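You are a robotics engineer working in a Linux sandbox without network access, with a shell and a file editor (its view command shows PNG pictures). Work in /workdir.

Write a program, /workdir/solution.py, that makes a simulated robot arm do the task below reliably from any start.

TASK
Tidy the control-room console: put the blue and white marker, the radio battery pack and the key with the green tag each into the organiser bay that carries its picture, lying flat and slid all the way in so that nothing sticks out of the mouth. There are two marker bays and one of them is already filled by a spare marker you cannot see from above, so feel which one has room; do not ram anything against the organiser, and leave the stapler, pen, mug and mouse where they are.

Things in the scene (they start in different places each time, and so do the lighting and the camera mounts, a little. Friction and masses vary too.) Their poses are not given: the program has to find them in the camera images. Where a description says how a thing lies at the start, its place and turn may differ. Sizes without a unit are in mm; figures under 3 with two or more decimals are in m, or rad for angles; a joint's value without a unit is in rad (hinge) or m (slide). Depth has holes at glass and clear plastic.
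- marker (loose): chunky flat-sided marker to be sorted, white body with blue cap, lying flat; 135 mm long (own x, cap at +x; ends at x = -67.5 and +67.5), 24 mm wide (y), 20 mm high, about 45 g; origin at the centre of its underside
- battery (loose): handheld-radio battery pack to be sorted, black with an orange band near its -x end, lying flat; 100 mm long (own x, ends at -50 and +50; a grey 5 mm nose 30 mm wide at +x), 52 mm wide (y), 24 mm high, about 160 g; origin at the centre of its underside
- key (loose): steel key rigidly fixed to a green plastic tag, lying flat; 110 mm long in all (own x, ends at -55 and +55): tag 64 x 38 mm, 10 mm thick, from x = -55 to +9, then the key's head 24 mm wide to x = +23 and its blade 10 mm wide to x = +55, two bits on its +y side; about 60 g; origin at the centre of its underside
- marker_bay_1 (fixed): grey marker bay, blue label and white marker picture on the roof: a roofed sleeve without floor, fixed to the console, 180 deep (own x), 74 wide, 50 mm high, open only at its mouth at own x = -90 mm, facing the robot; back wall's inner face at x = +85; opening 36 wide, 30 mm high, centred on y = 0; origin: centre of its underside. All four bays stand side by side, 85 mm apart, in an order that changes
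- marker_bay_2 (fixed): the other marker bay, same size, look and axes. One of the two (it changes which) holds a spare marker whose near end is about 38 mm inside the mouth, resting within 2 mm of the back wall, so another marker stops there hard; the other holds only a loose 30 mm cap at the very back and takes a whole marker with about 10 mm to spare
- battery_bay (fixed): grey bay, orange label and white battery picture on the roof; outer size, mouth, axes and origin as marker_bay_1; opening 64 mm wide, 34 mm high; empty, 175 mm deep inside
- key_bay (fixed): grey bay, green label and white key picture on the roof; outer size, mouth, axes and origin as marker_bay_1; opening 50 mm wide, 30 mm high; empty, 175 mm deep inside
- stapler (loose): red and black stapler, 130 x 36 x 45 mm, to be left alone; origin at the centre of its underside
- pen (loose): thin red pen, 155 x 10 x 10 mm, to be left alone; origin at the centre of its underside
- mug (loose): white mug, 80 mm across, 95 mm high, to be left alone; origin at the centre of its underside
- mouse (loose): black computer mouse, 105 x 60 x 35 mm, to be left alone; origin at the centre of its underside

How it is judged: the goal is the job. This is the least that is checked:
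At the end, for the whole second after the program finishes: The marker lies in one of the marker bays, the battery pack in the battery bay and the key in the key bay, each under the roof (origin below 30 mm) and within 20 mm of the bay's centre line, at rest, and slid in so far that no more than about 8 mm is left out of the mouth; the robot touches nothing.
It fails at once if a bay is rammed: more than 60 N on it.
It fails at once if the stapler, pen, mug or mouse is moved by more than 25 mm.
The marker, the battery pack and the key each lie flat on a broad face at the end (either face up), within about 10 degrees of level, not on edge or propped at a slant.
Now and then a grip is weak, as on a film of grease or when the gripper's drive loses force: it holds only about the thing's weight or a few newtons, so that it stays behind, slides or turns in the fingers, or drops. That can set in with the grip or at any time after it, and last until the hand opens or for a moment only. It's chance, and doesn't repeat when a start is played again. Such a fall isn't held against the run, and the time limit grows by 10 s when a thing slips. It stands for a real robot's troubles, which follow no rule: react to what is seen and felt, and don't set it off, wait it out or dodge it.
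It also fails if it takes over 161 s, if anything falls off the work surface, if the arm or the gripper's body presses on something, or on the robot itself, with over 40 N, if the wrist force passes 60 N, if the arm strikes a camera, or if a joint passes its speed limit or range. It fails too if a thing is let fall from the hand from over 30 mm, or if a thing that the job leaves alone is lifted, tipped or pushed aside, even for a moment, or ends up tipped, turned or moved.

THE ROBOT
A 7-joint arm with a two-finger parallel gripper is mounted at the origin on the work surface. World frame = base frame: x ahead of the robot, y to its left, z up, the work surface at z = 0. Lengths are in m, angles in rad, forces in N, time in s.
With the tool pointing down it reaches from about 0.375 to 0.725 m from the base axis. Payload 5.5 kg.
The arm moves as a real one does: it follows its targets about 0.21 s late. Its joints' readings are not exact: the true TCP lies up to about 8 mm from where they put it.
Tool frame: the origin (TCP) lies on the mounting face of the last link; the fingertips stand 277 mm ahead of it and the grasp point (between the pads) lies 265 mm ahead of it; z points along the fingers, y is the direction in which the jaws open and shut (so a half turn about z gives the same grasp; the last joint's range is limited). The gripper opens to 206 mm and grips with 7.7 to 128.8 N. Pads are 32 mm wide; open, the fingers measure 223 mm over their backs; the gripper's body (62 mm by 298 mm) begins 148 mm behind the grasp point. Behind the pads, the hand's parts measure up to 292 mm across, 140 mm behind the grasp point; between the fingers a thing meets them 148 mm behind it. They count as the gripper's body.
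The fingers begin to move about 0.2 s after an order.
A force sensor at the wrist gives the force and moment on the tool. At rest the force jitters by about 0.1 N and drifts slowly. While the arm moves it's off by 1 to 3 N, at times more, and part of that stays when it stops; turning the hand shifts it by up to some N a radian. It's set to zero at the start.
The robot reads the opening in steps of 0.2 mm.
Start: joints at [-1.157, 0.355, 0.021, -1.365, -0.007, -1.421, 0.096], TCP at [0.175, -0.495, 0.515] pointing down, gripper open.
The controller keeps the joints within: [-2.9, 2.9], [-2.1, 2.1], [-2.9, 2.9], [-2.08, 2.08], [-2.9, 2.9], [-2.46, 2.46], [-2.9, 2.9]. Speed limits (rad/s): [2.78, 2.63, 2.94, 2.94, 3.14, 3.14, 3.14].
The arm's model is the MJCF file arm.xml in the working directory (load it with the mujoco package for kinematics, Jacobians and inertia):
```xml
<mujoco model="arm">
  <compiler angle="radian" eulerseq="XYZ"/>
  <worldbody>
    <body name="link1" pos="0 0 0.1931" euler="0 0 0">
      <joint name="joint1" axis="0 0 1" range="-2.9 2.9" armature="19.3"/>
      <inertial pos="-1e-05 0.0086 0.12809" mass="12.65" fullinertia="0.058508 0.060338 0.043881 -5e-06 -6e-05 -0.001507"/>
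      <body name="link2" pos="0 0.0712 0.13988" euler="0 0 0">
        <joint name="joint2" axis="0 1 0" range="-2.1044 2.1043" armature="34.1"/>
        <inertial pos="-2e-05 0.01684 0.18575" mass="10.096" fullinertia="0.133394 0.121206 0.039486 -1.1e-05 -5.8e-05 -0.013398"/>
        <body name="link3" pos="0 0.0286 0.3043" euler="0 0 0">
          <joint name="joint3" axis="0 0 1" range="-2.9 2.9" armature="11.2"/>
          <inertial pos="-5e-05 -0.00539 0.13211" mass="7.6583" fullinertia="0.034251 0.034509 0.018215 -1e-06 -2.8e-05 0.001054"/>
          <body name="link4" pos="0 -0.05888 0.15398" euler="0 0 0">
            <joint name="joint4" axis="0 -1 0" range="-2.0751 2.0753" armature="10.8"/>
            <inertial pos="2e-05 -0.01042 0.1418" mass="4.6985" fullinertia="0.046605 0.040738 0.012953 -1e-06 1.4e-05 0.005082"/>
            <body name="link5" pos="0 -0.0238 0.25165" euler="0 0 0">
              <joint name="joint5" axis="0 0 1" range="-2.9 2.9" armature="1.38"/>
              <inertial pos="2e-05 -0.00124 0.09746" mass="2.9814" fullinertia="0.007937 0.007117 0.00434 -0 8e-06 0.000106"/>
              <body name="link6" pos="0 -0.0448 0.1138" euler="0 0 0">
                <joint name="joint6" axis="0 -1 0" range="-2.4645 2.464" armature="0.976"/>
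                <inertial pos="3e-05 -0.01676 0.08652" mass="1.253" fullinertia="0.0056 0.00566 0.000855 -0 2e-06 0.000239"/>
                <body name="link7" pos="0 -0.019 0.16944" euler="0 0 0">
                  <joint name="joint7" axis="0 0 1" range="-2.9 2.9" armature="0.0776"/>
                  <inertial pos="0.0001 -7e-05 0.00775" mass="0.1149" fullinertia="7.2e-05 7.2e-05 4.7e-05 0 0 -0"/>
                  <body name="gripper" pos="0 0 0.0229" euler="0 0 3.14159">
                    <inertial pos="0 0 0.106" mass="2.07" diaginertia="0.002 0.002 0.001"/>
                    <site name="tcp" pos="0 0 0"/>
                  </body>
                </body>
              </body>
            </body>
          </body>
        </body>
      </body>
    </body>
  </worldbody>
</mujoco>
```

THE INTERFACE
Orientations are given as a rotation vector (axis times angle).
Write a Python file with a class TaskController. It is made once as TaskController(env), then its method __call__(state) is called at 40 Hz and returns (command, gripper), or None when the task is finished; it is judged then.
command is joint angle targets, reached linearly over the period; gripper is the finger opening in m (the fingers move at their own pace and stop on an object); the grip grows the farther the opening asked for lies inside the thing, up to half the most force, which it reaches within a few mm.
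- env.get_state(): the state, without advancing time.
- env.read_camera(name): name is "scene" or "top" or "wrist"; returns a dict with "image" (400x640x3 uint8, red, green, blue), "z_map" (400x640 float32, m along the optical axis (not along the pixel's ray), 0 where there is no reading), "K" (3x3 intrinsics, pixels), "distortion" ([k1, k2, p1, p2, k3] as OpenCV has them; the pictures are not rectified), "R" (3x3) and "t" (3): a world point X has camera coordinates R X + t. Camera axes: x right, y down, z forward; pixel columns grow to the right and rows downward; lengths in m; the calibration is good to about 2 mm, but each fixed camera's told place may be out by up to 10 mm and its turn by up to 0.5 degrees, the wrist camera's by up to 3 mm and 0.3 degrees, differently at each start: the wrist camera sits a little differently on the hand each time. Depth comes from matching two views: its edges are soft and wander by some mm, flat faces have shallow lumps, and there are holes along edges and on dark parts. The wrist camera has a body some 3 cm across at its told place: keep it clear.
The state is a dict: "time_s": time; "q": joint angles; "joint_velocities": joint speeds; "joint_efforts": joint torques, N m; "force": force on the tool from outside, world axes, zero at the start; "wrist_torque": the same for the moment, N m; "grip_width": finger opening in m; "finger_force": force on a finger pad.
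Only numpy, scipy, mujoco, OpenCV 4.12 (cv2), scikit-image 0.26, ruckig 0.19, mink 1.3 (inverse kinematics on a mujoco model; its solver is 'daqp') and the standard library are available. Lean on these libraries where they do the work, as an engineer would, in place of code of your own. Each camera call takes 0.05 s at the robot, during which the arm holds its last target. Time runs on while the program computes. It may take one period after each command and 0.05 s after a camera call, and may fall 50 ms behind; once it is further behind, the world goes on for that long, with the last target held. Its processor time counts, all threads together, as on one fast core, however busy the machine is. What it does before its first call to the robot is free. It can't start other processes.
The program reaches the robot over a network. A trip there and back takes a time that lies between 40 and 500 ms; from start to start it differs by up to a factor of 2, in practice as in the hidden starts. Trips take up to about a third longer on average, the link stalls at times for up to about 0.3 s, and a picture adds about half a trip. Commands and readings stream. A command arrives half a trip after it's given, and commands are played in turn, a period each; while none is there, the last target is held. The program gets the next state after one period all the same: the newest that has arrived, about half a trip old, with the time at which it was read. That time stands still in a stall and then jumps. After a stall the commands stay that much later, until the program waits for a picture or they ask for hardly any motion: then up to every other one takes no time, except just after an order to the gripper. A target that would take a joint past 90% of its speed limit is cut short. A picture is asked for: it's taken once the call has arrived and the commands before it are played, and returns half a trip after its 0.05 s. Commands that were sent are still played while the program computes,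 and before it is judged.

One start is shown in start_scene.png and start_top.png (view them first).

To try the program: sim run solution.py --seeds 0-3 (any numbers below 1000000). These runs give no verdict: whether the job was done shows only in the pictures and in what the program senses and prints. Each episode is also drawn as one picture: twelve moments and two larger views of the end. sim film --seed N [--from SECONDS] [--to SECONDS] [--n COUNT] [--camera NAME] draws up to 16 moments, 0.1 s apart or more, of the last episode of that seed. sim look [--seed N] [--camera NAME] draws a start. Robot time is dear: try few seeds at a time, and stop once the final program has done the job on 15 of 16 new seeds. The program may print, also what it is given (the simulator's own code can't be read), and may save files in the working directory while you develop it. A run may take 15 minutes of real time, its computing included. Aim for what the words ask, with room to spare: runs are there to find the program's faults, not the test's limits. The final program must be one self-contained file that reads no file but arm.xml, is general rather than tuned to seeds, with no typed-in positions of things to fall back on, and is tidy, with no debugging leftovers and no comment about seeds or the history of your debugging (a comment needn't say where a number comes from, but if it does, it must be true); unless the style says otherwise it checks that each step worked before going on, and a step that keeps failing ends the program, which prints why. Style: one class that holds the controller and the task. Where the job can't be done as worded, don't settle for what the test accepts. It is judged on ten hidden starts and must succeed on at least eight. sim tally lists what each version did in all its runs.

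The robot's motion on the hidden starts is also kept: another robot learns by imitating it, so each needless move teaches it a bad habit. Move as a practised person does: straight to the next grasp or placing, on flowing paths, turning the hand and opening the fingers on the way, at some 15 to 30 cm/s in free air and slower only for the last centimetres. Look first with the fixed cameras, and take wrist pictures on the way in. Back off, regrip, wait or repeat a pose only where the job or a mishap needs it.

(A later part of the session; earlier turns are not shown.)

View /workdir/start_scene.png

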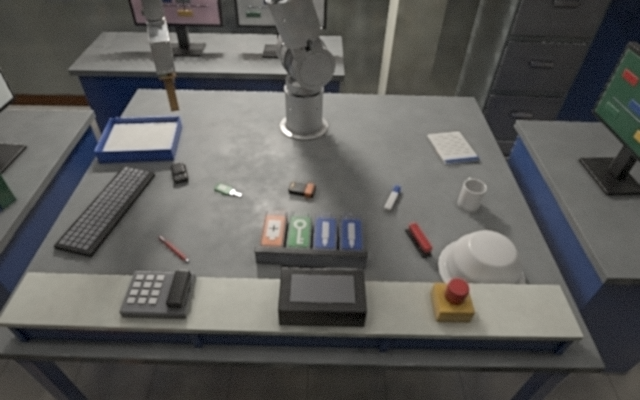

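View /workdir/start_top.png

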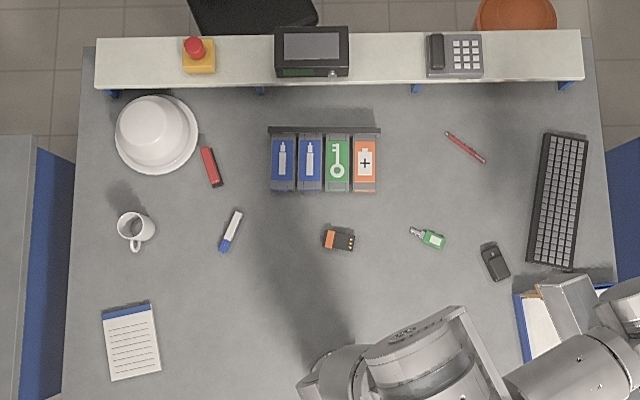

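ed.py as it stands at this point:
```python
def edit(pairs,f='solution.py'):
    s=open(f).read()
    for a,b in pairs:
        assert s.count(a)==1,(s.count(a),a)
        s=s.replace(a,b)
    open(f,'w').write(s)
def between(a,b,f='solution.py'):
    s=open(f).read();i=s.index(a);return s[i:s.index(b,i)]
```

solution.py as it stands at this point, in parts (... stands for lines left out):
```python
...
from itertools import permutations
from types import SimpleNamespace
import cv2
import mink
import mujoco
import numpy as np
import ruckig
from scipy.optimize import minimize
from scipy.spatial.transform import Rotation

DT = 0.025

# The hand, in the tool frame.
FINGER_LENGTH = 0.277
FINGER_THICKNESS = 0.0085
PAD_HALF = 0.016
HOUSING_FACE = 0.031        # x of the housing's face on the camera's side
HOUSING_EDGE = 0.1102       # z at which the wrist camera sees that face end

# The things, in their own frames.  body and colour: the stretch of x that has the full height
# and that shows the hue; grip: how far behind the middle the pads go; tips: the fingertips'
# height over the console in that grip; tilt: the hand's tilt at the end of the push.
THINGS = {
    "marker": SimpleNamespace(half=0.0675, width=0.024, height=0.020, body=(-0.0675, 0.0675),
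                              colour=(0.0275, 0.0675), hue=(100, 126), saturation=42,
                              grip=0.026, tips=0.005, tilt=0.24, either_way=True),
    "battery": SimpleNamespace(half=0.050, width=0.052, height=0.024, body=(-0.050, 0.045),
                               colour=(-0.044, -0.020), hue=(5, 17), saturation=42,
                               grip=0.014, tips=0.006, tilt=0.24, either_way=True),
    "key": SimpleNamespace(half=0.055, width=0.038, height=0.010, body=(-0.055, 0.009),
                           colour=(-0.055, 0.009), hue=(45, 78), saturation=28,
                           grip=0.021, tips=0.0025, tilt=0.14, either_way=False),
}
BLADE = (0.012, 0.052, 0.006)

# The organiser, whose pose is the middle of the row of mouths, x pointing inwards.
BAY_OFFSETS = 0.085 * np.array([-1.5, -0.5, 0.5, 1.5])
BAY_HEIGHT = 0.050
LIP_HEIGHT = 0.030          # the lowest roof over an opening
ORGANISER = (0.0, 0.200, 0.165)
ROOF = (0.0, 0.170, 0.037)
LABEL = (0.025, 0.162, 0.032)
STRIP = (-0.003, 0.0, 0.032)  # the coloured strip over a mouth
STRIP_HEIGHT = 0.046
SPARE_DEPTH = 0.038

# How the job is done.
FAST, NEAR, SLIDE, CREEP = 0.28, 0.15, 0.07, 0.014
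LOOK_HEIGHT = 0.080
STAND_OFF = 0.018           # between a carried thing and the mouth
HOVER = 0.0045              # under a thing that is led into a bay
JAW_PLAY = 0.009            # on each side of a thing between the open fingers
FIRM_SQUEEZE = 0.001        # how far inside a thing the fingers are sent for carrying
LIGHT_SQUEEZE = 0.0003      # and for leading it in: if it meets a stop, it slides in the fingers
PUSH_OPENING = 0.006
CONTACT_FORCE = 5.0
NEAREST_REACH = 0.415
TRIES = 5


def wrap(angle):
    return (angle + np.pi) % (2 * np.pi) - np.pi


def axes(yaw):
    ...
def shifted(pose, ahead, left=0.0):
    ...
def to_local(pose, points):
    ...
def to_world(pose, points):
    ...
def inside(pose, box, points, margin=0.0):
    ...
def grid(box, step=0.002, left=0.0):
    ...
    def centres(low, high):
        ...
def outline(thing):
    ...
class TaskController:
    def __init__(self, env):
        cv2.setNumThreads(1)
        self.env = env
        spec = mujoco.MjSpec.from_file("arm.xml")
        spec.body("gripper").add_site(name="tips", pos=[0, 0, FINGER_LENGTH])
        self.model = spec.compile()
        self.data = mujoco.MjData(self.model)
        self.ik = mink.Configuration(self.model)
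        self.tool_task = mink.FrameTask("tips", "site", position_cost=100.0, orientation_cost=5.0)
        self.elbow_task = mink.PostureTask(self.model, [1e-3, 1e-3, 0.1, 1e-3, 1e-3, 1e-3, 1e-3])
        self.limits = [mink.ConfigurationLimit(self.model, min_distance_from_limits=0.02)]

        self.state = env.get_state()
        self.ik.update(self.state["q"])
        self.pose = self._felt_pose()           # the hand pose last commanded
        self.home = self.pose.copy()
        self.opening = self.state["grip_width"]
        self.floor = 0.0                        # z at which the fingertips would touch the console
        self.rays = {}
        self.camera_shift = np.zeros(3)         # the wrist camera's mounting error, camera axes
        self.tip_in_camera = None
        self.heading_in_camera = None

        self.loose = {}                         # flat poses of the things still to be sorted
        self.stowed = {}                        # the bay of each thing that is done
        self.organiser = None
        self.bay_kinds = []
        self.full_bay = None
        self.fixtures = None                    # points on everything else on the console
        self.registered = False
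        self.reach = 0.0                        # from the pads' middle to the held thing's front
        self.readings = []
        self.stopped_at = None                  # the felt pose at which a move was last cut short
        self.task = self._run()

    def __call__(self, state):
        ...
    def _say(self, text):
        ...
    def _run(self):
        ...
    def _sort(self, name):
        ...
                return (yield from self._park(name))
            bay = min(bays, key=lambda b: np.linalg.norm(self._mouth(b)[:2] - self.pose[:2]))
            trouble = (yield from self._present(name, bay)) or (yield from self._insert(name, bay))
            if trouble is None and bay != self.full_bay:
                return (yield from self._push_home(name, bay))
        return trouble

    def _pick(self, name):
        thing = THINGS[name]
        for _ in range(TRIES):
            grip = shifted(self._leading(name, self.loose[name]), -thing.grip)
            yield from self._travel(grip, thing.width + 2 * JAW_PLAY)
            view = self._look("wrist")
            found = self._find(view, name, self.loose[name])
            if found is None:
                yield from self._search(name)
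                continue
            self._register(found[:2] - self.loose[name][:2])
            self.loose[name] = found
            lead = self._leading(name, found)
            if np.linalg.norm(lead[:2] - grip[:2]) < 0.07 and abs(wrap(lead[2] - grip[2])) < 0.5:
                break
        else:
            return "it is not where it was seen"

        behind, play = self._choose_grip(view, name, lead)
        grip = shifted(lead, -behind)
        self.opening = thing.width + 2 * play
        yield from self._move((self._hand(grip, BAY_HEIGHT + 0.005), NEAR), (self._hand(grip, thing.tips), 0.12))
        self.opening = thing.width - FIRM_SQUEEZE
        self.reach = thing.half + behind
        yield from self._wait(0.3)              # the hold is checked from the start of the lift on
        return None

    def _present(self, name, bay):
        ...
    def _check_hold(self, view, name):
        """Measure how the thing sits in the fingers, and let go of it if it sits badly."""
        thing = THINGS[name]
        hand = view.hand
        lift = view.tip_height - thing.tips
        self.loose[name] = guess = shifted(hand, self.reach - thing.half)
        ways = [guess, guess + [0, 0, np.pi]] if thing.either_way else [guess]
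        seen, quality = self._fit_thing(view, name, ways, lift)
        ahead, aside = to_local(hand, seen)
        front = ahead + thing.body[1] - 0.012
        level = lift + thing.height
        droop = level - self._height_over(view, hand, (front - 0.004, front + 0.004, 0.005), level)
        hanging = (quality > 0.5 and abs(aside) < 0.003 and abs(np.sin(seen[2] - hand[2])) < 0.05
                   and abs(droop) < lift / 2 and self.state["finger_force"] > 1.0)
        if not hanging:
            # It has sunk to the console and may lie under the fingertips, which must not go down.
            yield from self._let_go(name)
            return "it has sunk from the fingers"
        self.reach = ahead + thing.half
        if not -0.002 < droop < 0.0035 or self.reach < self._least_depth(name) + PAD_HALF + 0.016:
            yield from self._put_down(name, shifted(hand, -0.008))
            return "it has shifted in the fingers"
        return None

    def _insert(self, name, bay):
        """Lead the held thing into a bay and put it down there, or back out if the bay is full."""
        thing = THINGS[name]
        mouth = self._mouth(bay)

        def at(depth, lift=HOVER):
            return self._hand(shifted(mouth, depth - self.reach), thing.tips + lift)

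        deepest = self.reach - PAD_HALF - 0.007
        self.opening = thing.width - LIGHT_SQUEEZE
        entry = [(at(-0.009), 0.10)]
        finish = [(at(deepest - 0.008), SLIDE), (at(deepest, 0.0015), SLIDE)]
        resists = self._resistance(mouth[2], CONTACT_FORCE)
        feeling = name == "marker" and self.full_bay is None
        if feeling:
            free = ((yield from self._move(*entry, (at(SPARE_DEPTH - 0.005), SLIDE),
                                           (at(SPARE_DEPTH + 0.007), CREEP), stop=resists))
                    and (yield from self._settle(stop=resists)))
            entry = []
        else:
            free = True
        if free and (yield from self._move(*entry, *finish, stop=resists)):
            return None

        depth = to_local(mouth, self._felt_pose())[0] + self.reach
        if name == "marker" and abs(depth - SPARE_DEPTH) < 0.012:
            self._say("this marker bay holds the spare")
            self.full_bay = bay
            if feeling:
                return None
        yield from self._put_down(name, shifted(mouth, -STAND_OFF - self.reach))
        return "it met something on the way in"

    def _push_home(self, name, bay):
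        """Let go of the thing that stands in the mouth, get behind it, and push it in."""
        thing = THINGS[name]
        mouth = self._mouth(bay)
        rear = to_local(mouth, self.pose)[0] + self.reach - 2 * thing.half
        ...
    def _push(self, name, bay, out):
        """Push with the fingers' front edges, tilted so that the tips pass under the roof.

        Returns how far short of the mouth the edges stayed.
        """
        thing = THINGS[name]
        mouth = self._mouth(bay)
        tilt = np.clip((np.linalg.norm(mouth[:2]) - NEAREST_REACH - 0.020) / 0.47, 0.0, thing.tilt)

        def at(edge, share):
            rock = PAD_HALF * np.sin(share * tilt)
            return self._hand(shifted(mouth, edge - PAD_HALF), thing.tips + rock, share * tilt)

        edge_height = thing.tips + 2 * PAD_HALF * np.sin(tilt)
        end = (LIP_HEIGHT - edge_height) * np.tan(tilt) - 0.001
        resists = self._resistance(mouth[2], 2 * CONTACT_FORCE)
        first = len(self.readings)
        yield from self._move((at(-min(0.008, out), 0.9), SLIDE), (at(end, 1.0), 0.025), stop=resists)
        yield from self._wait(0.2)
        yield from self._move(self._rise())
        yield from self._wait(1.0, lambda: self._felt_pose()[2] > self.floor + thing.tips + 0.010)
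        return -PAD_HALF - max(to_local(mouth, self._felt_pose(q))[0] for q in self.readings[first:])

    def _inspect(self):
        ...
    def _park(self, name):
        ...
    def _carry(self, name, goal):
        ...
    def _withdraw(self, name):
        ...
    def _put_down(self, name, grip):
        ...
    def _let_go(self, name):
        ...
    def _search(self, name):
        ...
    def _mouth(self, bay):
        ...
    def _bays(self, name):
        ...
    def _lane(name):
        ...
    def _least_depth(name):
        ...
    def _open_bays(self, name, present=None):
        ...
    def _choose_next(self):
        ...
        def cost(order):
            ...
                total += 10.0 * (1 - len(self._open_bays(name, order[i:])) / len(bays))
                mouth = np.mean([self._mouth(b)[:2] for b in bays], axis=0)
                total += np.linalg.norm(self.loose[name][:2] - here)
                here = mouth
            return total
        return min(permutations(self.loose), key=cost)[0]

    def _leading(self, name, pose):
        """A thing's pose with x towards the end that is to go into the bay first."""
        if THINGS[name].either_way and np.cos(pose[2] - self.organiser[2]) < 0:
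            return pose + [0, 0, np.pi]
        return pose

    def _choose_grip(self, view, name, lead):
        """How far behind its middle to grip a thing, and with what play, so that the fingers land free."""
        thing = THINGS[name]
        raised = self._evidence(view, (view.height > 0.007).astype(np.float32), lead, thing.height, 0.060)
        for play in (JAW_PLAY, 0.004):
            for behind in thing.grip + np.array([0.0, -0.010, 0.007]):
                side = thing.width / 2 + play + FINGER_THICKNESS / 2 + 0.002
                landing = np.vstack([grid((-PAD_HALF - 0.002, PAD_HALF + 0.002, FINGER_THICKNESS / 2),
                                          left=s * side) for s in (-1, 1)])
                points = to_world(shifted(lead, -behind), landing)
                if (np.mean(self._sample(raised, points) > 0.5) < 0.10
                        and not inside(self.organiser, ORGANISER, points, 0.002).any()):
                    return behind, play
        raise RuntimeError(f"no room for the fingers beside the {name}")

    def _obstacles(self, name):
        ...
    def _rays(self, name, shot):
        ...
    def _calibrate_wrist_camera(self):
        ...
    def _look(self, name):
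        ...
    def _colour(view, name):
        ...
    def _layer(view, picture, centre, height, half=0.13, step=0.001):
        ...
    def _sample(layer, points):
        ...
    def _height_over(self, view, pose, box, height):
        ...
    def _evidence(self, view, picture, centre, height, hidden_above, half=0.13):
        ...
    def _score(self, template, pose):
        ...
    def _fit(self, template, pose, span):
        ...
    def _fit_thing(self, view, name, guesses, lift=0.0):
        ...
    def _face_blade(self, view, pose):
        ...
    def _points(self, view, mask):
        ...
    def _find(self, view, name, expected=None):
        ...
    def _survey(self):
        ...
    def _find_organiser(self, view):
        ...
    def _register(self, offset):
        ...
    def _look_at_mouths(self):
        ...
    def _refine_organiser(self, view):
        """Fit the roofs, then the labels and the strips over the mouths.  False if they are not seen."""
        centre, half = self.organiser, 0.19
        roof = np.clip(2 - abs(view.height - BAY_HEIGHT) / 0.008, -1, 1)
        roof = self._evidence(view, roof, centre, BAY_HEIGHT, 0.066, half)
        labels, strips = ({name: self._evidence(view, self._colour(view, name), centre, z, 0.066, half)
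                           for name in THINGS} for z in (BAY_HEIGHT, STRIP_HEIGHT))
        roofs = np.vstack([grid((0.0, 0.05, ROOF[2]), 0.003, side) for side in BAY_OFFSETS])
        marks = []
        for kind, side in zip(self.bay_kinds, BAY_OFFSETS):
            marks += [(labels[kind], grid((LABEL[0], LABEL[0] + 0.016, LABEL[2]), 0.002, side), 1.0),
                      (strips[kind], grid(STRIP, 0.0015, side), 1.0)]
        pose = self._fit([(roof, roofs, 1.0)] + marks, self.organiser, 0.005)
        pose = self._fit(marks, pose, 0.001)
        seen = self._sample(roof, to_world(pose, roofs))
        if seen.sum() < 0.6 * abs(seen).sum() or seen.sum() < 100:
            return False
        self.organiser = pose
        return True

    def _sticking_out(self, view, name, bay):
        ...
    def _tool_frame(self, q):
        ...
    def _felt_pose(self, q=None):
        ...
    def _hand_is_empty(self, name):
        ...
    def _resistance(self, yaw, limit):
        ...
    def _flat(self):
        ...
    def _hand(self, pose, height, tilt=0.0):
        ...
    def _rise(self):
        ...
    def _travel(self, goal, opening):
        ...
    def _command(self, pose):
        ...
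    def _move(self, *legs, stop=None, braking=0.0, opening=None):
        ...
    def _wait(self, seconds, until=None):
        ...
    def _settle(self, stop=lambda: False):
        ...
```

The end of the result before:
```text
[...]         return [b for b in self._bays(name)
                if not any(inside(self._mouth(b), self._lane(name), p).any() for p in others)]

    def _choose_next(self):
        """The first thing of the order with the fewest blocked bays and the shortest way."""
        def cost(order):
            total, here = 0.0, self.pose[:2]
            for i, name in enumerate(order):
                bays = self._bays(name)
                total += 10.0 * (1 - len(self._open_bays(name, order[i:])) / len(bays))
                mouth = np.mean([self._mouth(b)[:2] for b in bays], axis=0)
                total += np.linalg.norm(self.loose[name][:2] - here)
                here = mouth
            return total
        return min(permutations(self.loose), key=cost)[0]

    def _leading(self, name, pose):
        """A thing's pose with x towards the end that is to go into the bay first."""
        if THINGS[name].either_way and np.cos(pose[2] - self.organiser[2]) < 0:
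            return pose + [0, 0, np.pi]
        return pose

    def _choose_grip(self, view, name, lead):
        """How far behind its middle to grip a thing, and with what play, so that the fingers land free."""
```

```bash
cd /workdir; python - <<'E'
from ed import *
edit([
('''    def _pick(self, name):
        thing = THINGS[name]
        for _ in range(TRIES):
            grip = shifted(self._leading(name, self.loose[name]), -thing.grip)
''','''    def _pick(self, name):
        """Look down on a thing and grip it, with the camera over the end that is to lead."""
        thing = THINGS[name]
        heading = self.organiser[2]
        for _ in range(TRIES):
            grip = shifted(self._leading(name, heading), -thing.grip)
            heading = grip[2]
'''),
("lead = self._leading(name, found)","lead = self._leading(name, heading)"),
(between("    def _leading","    def _choose_grip"),
'''    def _leading(self, name, heading):
        """A thing's pose with x towards its leading end: where either will do, the one nearer a heading."""
        pose = self.loose[name]
        if THINGS[name].either_way and np.cos(pose[2] - heading) < 0:
            return pose + [0, 0, np.pi]
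        return pose

'''),
('"""Lead the held thing into a bay and put it down there, or back out if the bay is full."""','"""Lead the held thing into a bay and lower it there, unless the bay is felt to be full."""'),
(between("        if feeling:\n            free = ","        depth = to_local(mouth, self._felt_pose())"),
'''        if feeling:
            probe = [(at(SPARE_DEPTH - 0.005), SLIDE), (at(SPARE_DEPTH + 0.007), CREEP)]
            free = ((yield from self._move(entry, *probe, stop=resists))
                    and (yield from self._settle(stop=resists))
                    and (yield from self._move(*finish, stop=resists)))
        else:
            free = yield from self._move(entry, *finish, stop=resists)
        if free:
            return None

'''),
("entry = [(at(-0.009), 0.10)]","entry = (at(-0.009), 0.10)"),
("ROOF = (0.0, 0.170, 0.037)\n","ROOF_FRONT = (0.0, 0.050, 0.037)\n"),
("grid((0.0, 0.05, ROOF[2]), 0.003, side)","grid(ROOF_FRONT, 0.003, side)"),
(" / 0.47, 0.0"," / WRIST_TO_TIPS, 0.0"),
("FINGER_THICKNESS = 0.0085\n","WRIST_TO_TIPS = 0.47\nFINGER_THICKNESS = 0.0085\n"),
("NEAREST_REACH = 0.415\n","NEAREST_REACH = 0.415       # of the upright hand at the console, without swinging the elbow\n"),
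("BLADE = (0.012, 0.052, 0.006)\n","BLADE = (0.012, 0.052, 0.006)  # the key's steel part\n"),
("# and that shows the hue; grip:","# and that shows the hue; saturation: where that colour counts as present;\n# grip:"),
("how far behind the middle the pads go; tips: the fingertips'\n# height over the console in that grip; tilt: the hand's tilt at the end of the push.","how far behind the middle the pads go; tips: the fingertips' height over the console in\n# that grip; tilt: the hand's tilt at the end of the push; either_way: either end may lead."),
("        self.readings = []\n","        self.readings = []                      # every joint reading so far\n"),
("            # It has sunk to the console and may lie under the fingertips, which must not go down.","            # It may lie under the fingertips, so they must not go down."),
("it has sunk from the fingers","it has slipped down to the console"),
])
E
sed -n '470,$p' solution.py; awk 'length>120' solution.py
```

```text
        pose = self.loose[name]
        if THINGS[name].either_way and np.cos(pose[2] - heading) < 0:
            return pose + [0, 0, np.pi]
        return pose

    def _choose_grip(self, view, name, lead):
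        """How far behind its middle to grip a thing, and with what play, so that the fingers land free."""
        thing = THINGS[name]
        raised = self._evidence(view, (view.height > 0.007).astype(np.float32), lead, thing.height, 0.060)
        for play in (JAW_PLAY, 0.004):
            for behind in thing.grip + np.array([0.0, -0.010, 0.007]):
                side = thing.width / 2 + play + FINGER_THICKNESS / 2 + 0.002
                landing = np.vstack([grid((-PAD_HALF - 0.002, PAD_HALF + 0.002, FINGER_THICKNESS / 2),
                                          left=s * side) for s in (-1, 1)])
                points = to_world(shifted(lead, -behind), landing)
                if (np.mean(self._sample(raised, points) > 0.5) < 0.10
                        and not inside(self.organiser, ORGANISER, points, 0.002).any()):
                    return behind, play
        raise RuntimeError(f"no room for the fingers beside the {name}")

    def _obstacles(self, name):
        """Points, with their heights, on everything but the named thing."""
        points = [self.fixtures]
        for other, pose in self.loose.items():
            if other != name:
                cover = to_world(pose, grid(outline(THINGS[other]), 0.006))
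                points.append(np.c_[cover, np.full(len(cover), THINGS[other].height)])
        cover = to_world(self.organiser, grid(ORGANISER, 0.008))
        return np.vstack(points + [np.c_[cover, np.full(len(cover), BAY_HEIGHT)]])

    # ------------------------------------------------------------------ seeing

    def _rays(self, name, shot):
        """Each pixel's ray at unit depth, in camera axes."""
        if name not in self.rays:
            rows, columns = shot["z_map"].shape
            pixels = np.dstack(np.meshgrid(np.arange(columns), np.arange(rows))).astype(np.float32)
            flat = cv2.undistortPoints(pixels.reshape(-1, 1, 2), shot["K"], shot["distortion"])
            self.rays[name] = np.dstack([flat.reshape(rows, columns, 2), np.ones((rows, columns), np.float32)])
        return self.rays[name]

    def _calibrate_wrist_camera(self):
        """Find how the wrist camera sits on the hand from where it sees the pads and the housing."""
        shot = self.env.read_camera("wrist")
        origin, turn = self._tool_frame(self.state["q"])
        to_tool = turn.T @ shot["R"].T
        eye = turn.T @ (-shot["R"].T @ shot["t"] - origin)
        rays = self._rays("wrist", shot) @ to_tool.T
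        depth = shot["z_map"]
        x, y, z = np.moveaxis(eye + rays * depth[..., None], -1, 0)

        pads = (abs(x) < 0.009) & (z > 0.230) & (z < 0.265)
        pads = [pads & (abs(y - side * self.state["grip_width"] / 2) < 0.006) for side in (-1, 1)]
        housing = (abs(x - HOUSING_FACE) < 0.006) & (abs(y) < 0.040) & (z < HOUSING_EDGE)
        if min(part.sum() for part in (*pads, housing)) < 50:
            raise RuntimeError("the wrist camera does not see the hand")
        face = np.median(x[housing])
        rows, columns = np.nonzero(housing)
        window = np.s_[rows.min() - 40:, columns.min():columns.max()]
        on_face = eye[2] + rays[window][..., 2] / rays[window][..., 0] * (face - eye[0])
        last_on = np.where((depth[window] > 0) & (depth[window] < 0.15), on_face, 0.0).max(axis=0)
        first_off = np.where(depth[window] > 0.30, on_face, 1.0).min(axis=0)
        error = np.array([face - HOUSING_FACE, np.mean([np.median(y[pad]) for pad in pads]),
                          (np.median(last_on) + np.median(first_off)) / 2 - HOUSING_EDGE])
        self.camera_shift = to_tool.T @ error
        self.tip_in_camera = to_tool.T @ ([0, 0, FINGER_LENGTH] - eye + error)
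        self.heading_in_camera = to_tool[0]

    def _look(self, name):
        """Take a picture, and level it so that the console is the plane z = 0."""
        shot = self.env.read_camera(name)
        self.state = self.env.get_state()
        R, t, depth, rays = shot["R"], shot["t"], shot["z_map"], self._rays(name, shot)
        if name == "wrist":
            t = t + self.camera_shift
        pivot = ((self.tip_in_camera if name == "wrist" else 0.0) - t) @ R

        points = ((rays[::5, ::5] * depth[::5, ::5, None]).reshape(-1, 3) - t) @ R
        points = points[abs(points[:, 2]) < 0.03]
        basis = np.c_[points[:, :2] - pivot[:2], np.ones(len(points))]
        plane = np.array([0.0, 0.0, np.median(points[:, 2])])
        for band in (0.010, 0.005, 0.0025) if name == "wrist" else (0.015, 0.008, 0.006):
            flat = abs(points[:, 2] - basis @ plane) < band
            plane = np.linalg.lstsq(basis[flat], points[flat, 2], rcond=None)[0]
        level = Rotation.from_rotvec([-plane[1], plane[0], 0.0]).as_matrix()
        eye = level @ (-t @ R - pivot) + pivot - [0, 0, plane[2]]
        R = R @ level.T

        height = np.where(depth > 0, eye[2] + depth * (rays @ R[:, 2].astype(np.float32)), np.nan)
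        height = height.astype(np.float32)
        grey = np.median(shot["image"][::8, ::8][abs(height[::8, ::8]) < 0.005], axis=0)
        image = cv2.transform(shot["image"], np.diag(grey.mean() / grey))
        view = SimpleNamespace(R=R, eye=eye, K=shot["K"], distortion=shot["distortion"], rays=rays,
                               depth=depth, height=height, image=image, colours={})
        if name == "wrist":
            heading = self.heading_in_camera @ R
            view.hand = np.r_[pivot[:2], np.arctan2(heading[1], heading[0])]
            view.tip_height = pivot[2] - plane[2]
            self.floor = plane[2]
        return view

    @staticmethod
    def _colour(view, name):
        """Per pixel, from -1 for grey or another hue to +1 for a thing's own colour."""
        if name not in view.colours:
            hue, saturation, value = cv2.split(cv2.cvtColor(view.image, cv2.COLOR_RGB2HSV))
            value = value.astype(np.float32)
            low, high = THINGS[name].hue
            strength = ((hue >= low) & (hue <= high)) * saturation * (value / (value + 15))
            view.colours[name] = np.minimum(strength / THINGS[name].saturation - 1, 1)
        return view.colours[name]

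    @staticmethod
    def _layer(view, picture, centre, height, half=0.13, step=0.001):
        """A picture redrawn as a square map of the level plane at a height; NaN where out of view."""
        corner = centre[:2] - half
        to_camera = view.R @ np.array([[step, 0, corner[0] - view.eye[0]],
                                       [0, step, corner[1] - view.eye[1]],
                                       [0, 0, height - view.eye[2]]])
        size = round(2 * half / step)
        maps = cv2.initUndistortRectifyMap(view.K, view.distortion, np.linalg.inv(to_camera), np.eye(3),
                                           (size, size), cv2.CV_32FC1)
        values = cv2.remap(picture, *maps, cv2.INTER_LINEAR, borderValue=np.nan)
        return SimpleNamespace(values=values, corner=corner, step=step)

    @staticmethod
    def _sample(layer, points):
        where = ((points - layer.corner) / layer.step).astype(np.float32)
        return cv2.remap(layer.values, where[None], None, cv2.INTER_LINEAR)[0]

    def _height_over(self, view, pose, box, height):
        """The height of what is seen in a box that is thought to be at the given height."""
        seen = self._sample(self._layer(view, view.height, pose, height), to_world(pose, grid(box, 0.001)))
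        seen = seen[np.isfinite(seen)]
        return np.median(seen) if len(seen) else np.nan

    def _evidence(self, view, picture, centre, height, hidden_above, half=0.13):
        """A smooth map of a -1..+1 picture that is 0 where something higher hides the plane."""
        layer = self._layer(view, picture, centre, height, half)
        hidden = self._layer(view, view.height, centre, height, half).values > hidden_above
        hidden = cv2.dilate(hidden.astype(np.uint8), np.ones((7, 7), np.uint8)) > 0
        layer.values = cv2.GaussianBlur(np.where(hidden, 0, np.nan_to_num(layer.values)), (0, 0), 1.0)
        return layer

    def _score(self, template, pose):
        return sum(weight * self._sample(layer, to_world(pose, points)).sum()
                   for layer, points, weight in template)

    def _fit(self, template, pose, span):
        """The flat pose near a given one at which a template covers the most evidence."""
        unit = np.array([0.001, 0.001, 0.015])
        simplex = span / 0.001 * np.vstack([np.zeros(3), np.eye(3)])
        best = minimize(lambda move: -self._score(template, pose + move * unit), np.zeros(3),
                        method="Nelder-Mead", options=dict(initial_simplex=simplex, xatol=0.15, fatol=np.inf))
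        return pose + best.x * unit

    def _fit_thing(self, view, name, guesses, lift=0.0):
        """Fit a thing's shape and colour, from the best of some guesses.  Returns pose and quality."""
        thing = THINGS[name]
        top = lift + thing.height
        centre = np.mean(guesses, axis=0)
        raised = np.clip(4 * view.height / top - 2, -1, 1)
        shape = self._evidence(view, raised, centre, top, top + 0.022)
        colour = self._evidence(view, self._colour(view, name), centre, top, top + 0.022)
        body = grid((*thing.body, thing.width / 2))
        template = [(shape, body, 1.0), (colour, grid((*thing.colour, thing.width / 2)), 2.0)]
        pose = self._fit(template, max(guesses, key=lambda g: self._score(template, g)), 0.004)
        if not thing.either_way and lift == 0.0:
            pose = self._face_blade(view, pose)
        cover = self._sample(shape, to_world(pose, body))
        flanks = np.vstack([grid((*thing.body, 0.002), left=s * (thing.width / 2 + 0.008)) for s in (-1, 1)])
        crowding = np.mean(self._sample(shape, to_world(pose, flanks)) > 0.5)
        return pose, cover.sum() / max(abs(cover).sum(), 0.25 * len(cover)) - crowding

    def _face_blade(self, view, pose):
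        """The key's tag fits both ways round; its blade is at the end that shows more edges."""
        grey = cv2.cvtColor(view.image, cv2.COLOR_RGB2GRAY).astype(np.float32)
        edges = np.hypot(cv2.Sobel(grey, -1, 1, 0), cv2.Sobel(grey, -1, 0, 1))
        edges = self._evidence(view, edges, pose, 0.005, 0.020)
        other = shifted(pose, sum(THINGS["key"].body)) + [0, 0, np.pi]
        return max((pose, other), key=lambda p: np.median(self._sample(edges, to_world(p, grid(BLADE)))))

    def _points(self, view, mask):
        """The world points of the masked pixels that have a depth."""
        mask = mask & (view.depth > 0)
        return view.eye + (view.rays[mask] * view.depth[mask, None]) @ view.R

    def _find(self, view, name, expected=None):
        """The flat pose of a thing lying on the console, or None.

        A close look at where it is expected must show its shape well; the top camera's depth
        is too lumpy for that.
        """
        thing = THINGS[name]
        patch = (self._colour(view, name) > 0) & (view.height < 0.060)
        patch[patch] = ~inside(self.organiser, ORGANISER, self._points(view, patch), 0.008)
        count, labels, stats, _ = cv2.connectedComponentsWithStats(
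            cv2.morphologyEx(patch.astype(np.uint8), cv2.MORPH_CLOSE, np.ones((5, 5), np.uint8)))
        size = np.array([thing.colour[1] - thing.colour[0], thing.width])
        pixel = view.eye[2] / view.K[0, 0]
        fits = []
        for label in range(1, count):
            if (stats[label, cv2.CC_STAT_AREA] * pixel ** 2 < 0.3 * size.prod()
                    or stats[label, 2:4].max() * pixel > 1.7 * np.linalg.norm(size)):
                continue
            centre = self._points(view, labels == label).mean(axis=0)
            if 0.33 < np.linalg.norm(centre[:2]) < 0.80:
                guesses = [shifted(np.r_[centre[:2], yaw], -np.mean(thing.colour))
                           for yaw in np.arange(0, 2 * np.pi, np.pi / 18)]
                fits.append(self._fit_thing(view, name, guesses))
        if not fits and expected is not None:   # its coloured end may be under a roof
            fits.append(self._fit_thing(view, name, [expected, expected + [0, 0, np.pi]]))
        pose, quality = max(fits, key=lambda fit: fit[1], default=(None, 0.0))
        return pose if expected is None or quality > 0.4 else None

    def _survey(self):
        """Find the organiser, the three things and all else from the top camera."""
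        for _ in range(TRIES):
            view = self._look("top")
            if self._find_organiser(view):
                self.loose = {name: self._find(view, name) for name in THINGS}
                if all(pose is not None for pose in self.loose.values()):
                    break
        else:
            raise RuntimeError("the top camera does not show the organiser and all three things")
        smooth = cv2.medianBlur(np.nan_to_num(view.height), 5)
        coloured = cv2.cvtColor(cv2.blur(view.image, (3, 3)), cv2.COLOR_RGB2HSV)[..., 1] > 60
        points = self._points(view, ((smooth > 0.014) | coloured) & (view.height < 0.15))[::3]
        keep = (np.linalg.norm(points[:, :2], axis=1) < 0.85) & (points[:, 0] > 0.2) & (points[:, 2] > -0.02)
        keep &= ~inside(self.organiser, ORGANISER, points, 0.012)
        for name, pose in self.loose.items():
            keep &= ~inside(pose, outline(THINGS[name]), points, 0.012)
        self.fixtures = points[keep]

    def _find_organiser(self, view):
        """Find the row of labels and read their order.  False if it is not what it should be."""
        colours = {name: self._colour(view, name) for name in THINGS}
        on_roof = (np.max(list(colours.values()), axis=0) > 0) & (abs(view.height - BAY_HEIGHT) < 0.012)
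        count, labels = cv2.connectedComponents(cv2.dilate(on_roof.astype(np.uint8), np.ones((9, 9), np.uint8)))
        for label in np.argsort(-np.bincount(labels[on_roof], minlength=count))[:3]:
            points = self._points(view, on_roof & (labels == label))[:, :2].astype(np.float32)
            if len(points) < 100:
                continue
            centre, size, angle = cv2.minAreaRect(points)
            yaw = np.radians(angle) + (np.pi / 2 if size[0] > size[1] else 0.0)
            if axes(yaw)[0] @ centre < 0:
                yaw += np.pi
            self.organiser = shifted(np.r_[centre, wrap(yaw)], -np.mean(LABEL[:2]))
            layers = {n: self._evidence(view, c, self.organiser, BAY_HEIGHT, 0.08, 0.22) for n, c in colours.items()}
            patches = [to_world(self._mouth(b), grid(LABEL)) for b in range(len(BAY_OFFSETS))]
            self.bay_kinds = [max(layers, key=lambda n: self._sample(layers[n], p).sum()) for p in patches]
            if sorted(self.bay_kinds) == ["battery", "key", "marker", "marker"]:
                template = [(layers[kind], grid(LABEL, 0.003, side), 1.0)
                            for kind, side in zip(self.bay_kinds, BAY_OFFSETS)]
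                self.organiser = self._fit(template, self.organiser, 0.004)
                return True
        return False

    def _register(self, offset):
        """The first wrist picture shows how far the top camera's layout is out."""
        if not self.registered and np.linalg.norm(offset) < 0.03:
            for pose in (self.organiser, *self.loose.values()):
                pose[:2] += offset
            self.fixtures[:, :2] += offset
        self.registered = True

    def _look_at_mouths(self):
        """Take a wrist picture that shows mouths, and correct the organiser's pose by it."""
        for _ in range(TRIES):
            view = self._look("wrist")
            if self._refine_organiser(view):
                return view
        raise RuntimeError("the wrist camera does not find the mouths")

    def _refine_organiser(self, view):
        """Fit the roofs, then the labels and the strips over the mouths.  False if they are not seen."""
        centre, half = self.organiser, 0.19
        roof = np.clip(2 - abs(view.height - BAY_HEIGHT) / 0.008, -1, 1)
        roof = self._evidence(view, roof, centre, BAY_HEIGHT, 0.066, half)
        labels, strips = ({name: self._evidence(view, self._colour(view, name), centre, z, 0.066, half)
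                           for name in THINGS} for z in (BAY_HEIGHT, STRIP_HEIGHT))
        roofs = np.vstack([grid(ROOF_FRONT, 0.003, side) for side in BAY_OFFSETS])
        marks = []
        for kind, side in zip(self.bay_kinds, BAY_OFFSETS):
            marks += [(labels[kind], grid((LABEL[0], LABEL[0] + 0.016, LABEL[2]), 0.002, side), 1.0),
                      (strips[kind], grid(STRIP, 0.0015, side), 1.0)]
        pose = self._fit([(roof, roofs, 1.0)] + marks, self.organiser, 0.005)
        pose = self._fit(marks, pose, 0.001)
        seen = self._sample(roof, to_world(pose, roofs))
        if seen.sum() < 0.6 * abs(seen).sum() or seen.sum() < 100:
            return False
        self.organiser = pose
        return True

    def _sticking_out(self, view, name, bay):
        """The length of a thing that lies before a mouth, from the heights along the bay's line."""
        thing = THINGS[name]
        mouth = self._mouth(bay)
        layer = self._layer(view, view.height, mouth, thing.height, 0.16)
        for distance in np.arange(0.008, 0.150, 0.001):
            across = self._sample(layer, to_world(mouth, grid((-distance, -distance, 0.008))))
            if np.sum(across < thing.height / 2) > len(across) / 2 or np.any(across > 0.060):
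                return distance if distance > 0.008 else 0.0
        return distance

    # ------------------------------------------------------------------ feeling

    def _tool_frame(self, q):
        self.data.qpos[:] = q
        mujoco.mj_kinematics(self.model, self.data)
        site = self.data.site("tcp")
        return site.xpos.copy(), site.xmat.reshape(3, 3).copy()

    def _felt_pose(self, q=None):
        """The hand pose by joint readings, the newest unless others are given."""
        origin, turn = self._tool_frame(self.state["q"] if q is None else q)
        return np.r_[origin + FINGER_LENGTH * turn[:, 2], np.arctan2(turn[1, 0], turn[0, 0]), np.arcsin(turn[2, 0])]

    def _hand_is_empty(self, name):
        return (self.state["finger_force"] < 1.0
                and self.state["grip_width"] < THINGS[name].width - 0.6 * FIRM_SQUEEZE)

    def _resistance(self, yaw, limit):
        """A test for a force against a motion along a heading, counted from now."""
        rest = self.state["force"].copy()
        return lambda: (rest - self.state["force"])[:2] @ axes(yaw)[0] > limit

    # ------------------------------------------------------------------ moving

    def _flat(self):
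        return self.pose[[0, 1, 3]]

    def _hand(self, pose, height, tilt=0.0):
        """The hand pose at a height over a flat pose, with the wrist twisted at most about half a turn."""
        bearing = np.arctan2(pose[1], pose[0])
        # Near the base half a turn is easier clockwise, far from it anticlockwise.
        middle = np.clip(4 * (np.linalg.norm(pose[:2]) - 0.48), -0.10, 0.12)
        now = self.pose[3] - np.arctan2(self.pose[1], self.pose[0])
        twist = now + wrap(pose[2] - bearing - now)
        if abs(twist - middle) > np.pi + 0.13:
            twist = middle + wrap(twist - middle)
        return np.r_[pose[:2], self.floor + height, bearing + twist, tilt]

    def _rise(self):
        """The leg that takes the empty hand up, and away from a mouth that it has pushed into."""
        clear = LOOK_HEIGHT - 0.015
        if self.pose[2] - self.floor > clear - 0.005:
            return self.pose, FAST
        back = 0.035 if self.pose[4] > 0.01 else 0.0
        return self._hand(shifted(self._flat(), -back), clear, self.pose[4] / 2), FAST

    def _travel(self, goal, opening):
        """Take the empty hand to where it looks down on a flat pose, opening it on the way."""
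        yield from self._move(self._rise(), (self._hand(goal, LOOK_HEIGHT), FAST), opening=opening)

    def _command(self, pose):
        turn = Rotation.from_euler("ZYX", [pose[3], -pose[4], np.pi]).as_matrix()
        self.tool_task.set_target(mink.SE3.from_rotation_and_translation(mink.SO3.from_matrix(turn), pose[:3]))
        # Towards half a turn the elbow swings out to make up for the last joint's range.
        twist = pose[3] - np.arctan2(pose[1], pose[0])
        posture = self.ik.q
        posture[2] = 0.45 * np.sign(twist) * max(0.0, abs(twist) - 2.0) ** 2
        self.elbow_task.set_target(posture)
        for _ in range(2):
            step = mink.solve_ik(self.ik, [self.tool_task, self.elbow_task], 1.0, "daqp", 1e-4, limits=self.limits)
            self.ik.integrate_inplace(step, 1.0)
        self.pose = pose
        return self.ik.q, self.opening

    def _move(self, *legs, stop=None, braking=0.0, opening=None):
        """Follow straight (hand pose, speed) legs, each starting while the one before slows down.

        Returns False if stop() came true, after slowing to rest within the braking time.
        An opening, if given, is ordered when the last leg starts.
        """
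        start = last = self.pose
        plan, end, slowing = [], 0.0, 0.0
        for target, speed in legs:
            length = np.linalg.norm((target - last) * [1, 1, 1, 0.15, 0.3])
            if length < 1e-4:
                continue
            job, profile = ruckig.InputParameter(1), ruckig.Trajectory(1)
            job.target_position, job.max_velocity = [length], [speed]
            job.max_acceleration, job.max_jerk = ([0.7], [4.0]) if speed >= NEAR else ([0.4], [2.2])
            ruckig.Ruckig(1).calculate(job, profile)
            ramp = profile.duration - length / profile.at_time(profile.duration / 2)[1][0]
            begin = end - min(slowing, ramp)
            plan.append((begin, profile, (target - last) / length))
            end, last, slowing = begin + profile.duration, target, ramp

        clock, pace, stopped = 0.0, 1.0, False
        while clock < end:
            if not stopped and stop is not None and stop():
                stopped, self.stopped_at = True, self._felt_pose()
            if stopped:
                pace -= DT / max(braking, DT)
                if pace <= 0:
                    break
            clock += pace * DT
            if opening is not None and clock > plan[-1][0]:
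                self.opening = opening
            yield self._command(start + sum(way * profile.at_time(np.clip(clock - begin, 0, profile.duration))[0][0]
                                            for begin, profile, way in plan))
        if opening is not None:
            self.opening = opening
        return not stopped

    def _wait(self, seconds, until=None):
        """Hold still for a time, or until a test comes true.  Returns whether it did."""
        for _ in range(round(seconds / DT)):
            if until is not None and until():
                return True
            yield self.ik.q, self.opening
        return False

    def _settle(self, stop=lambda: False):
        """Wait for the readings to catch up with the commands.  Returns False if stop() came true."""
        yield from self._wait(1.5, lambda: stop() or np.linalg.norm(self._felt_pose()[:3] - self.pose[:3]) < 0.001)
        return not stop()
```

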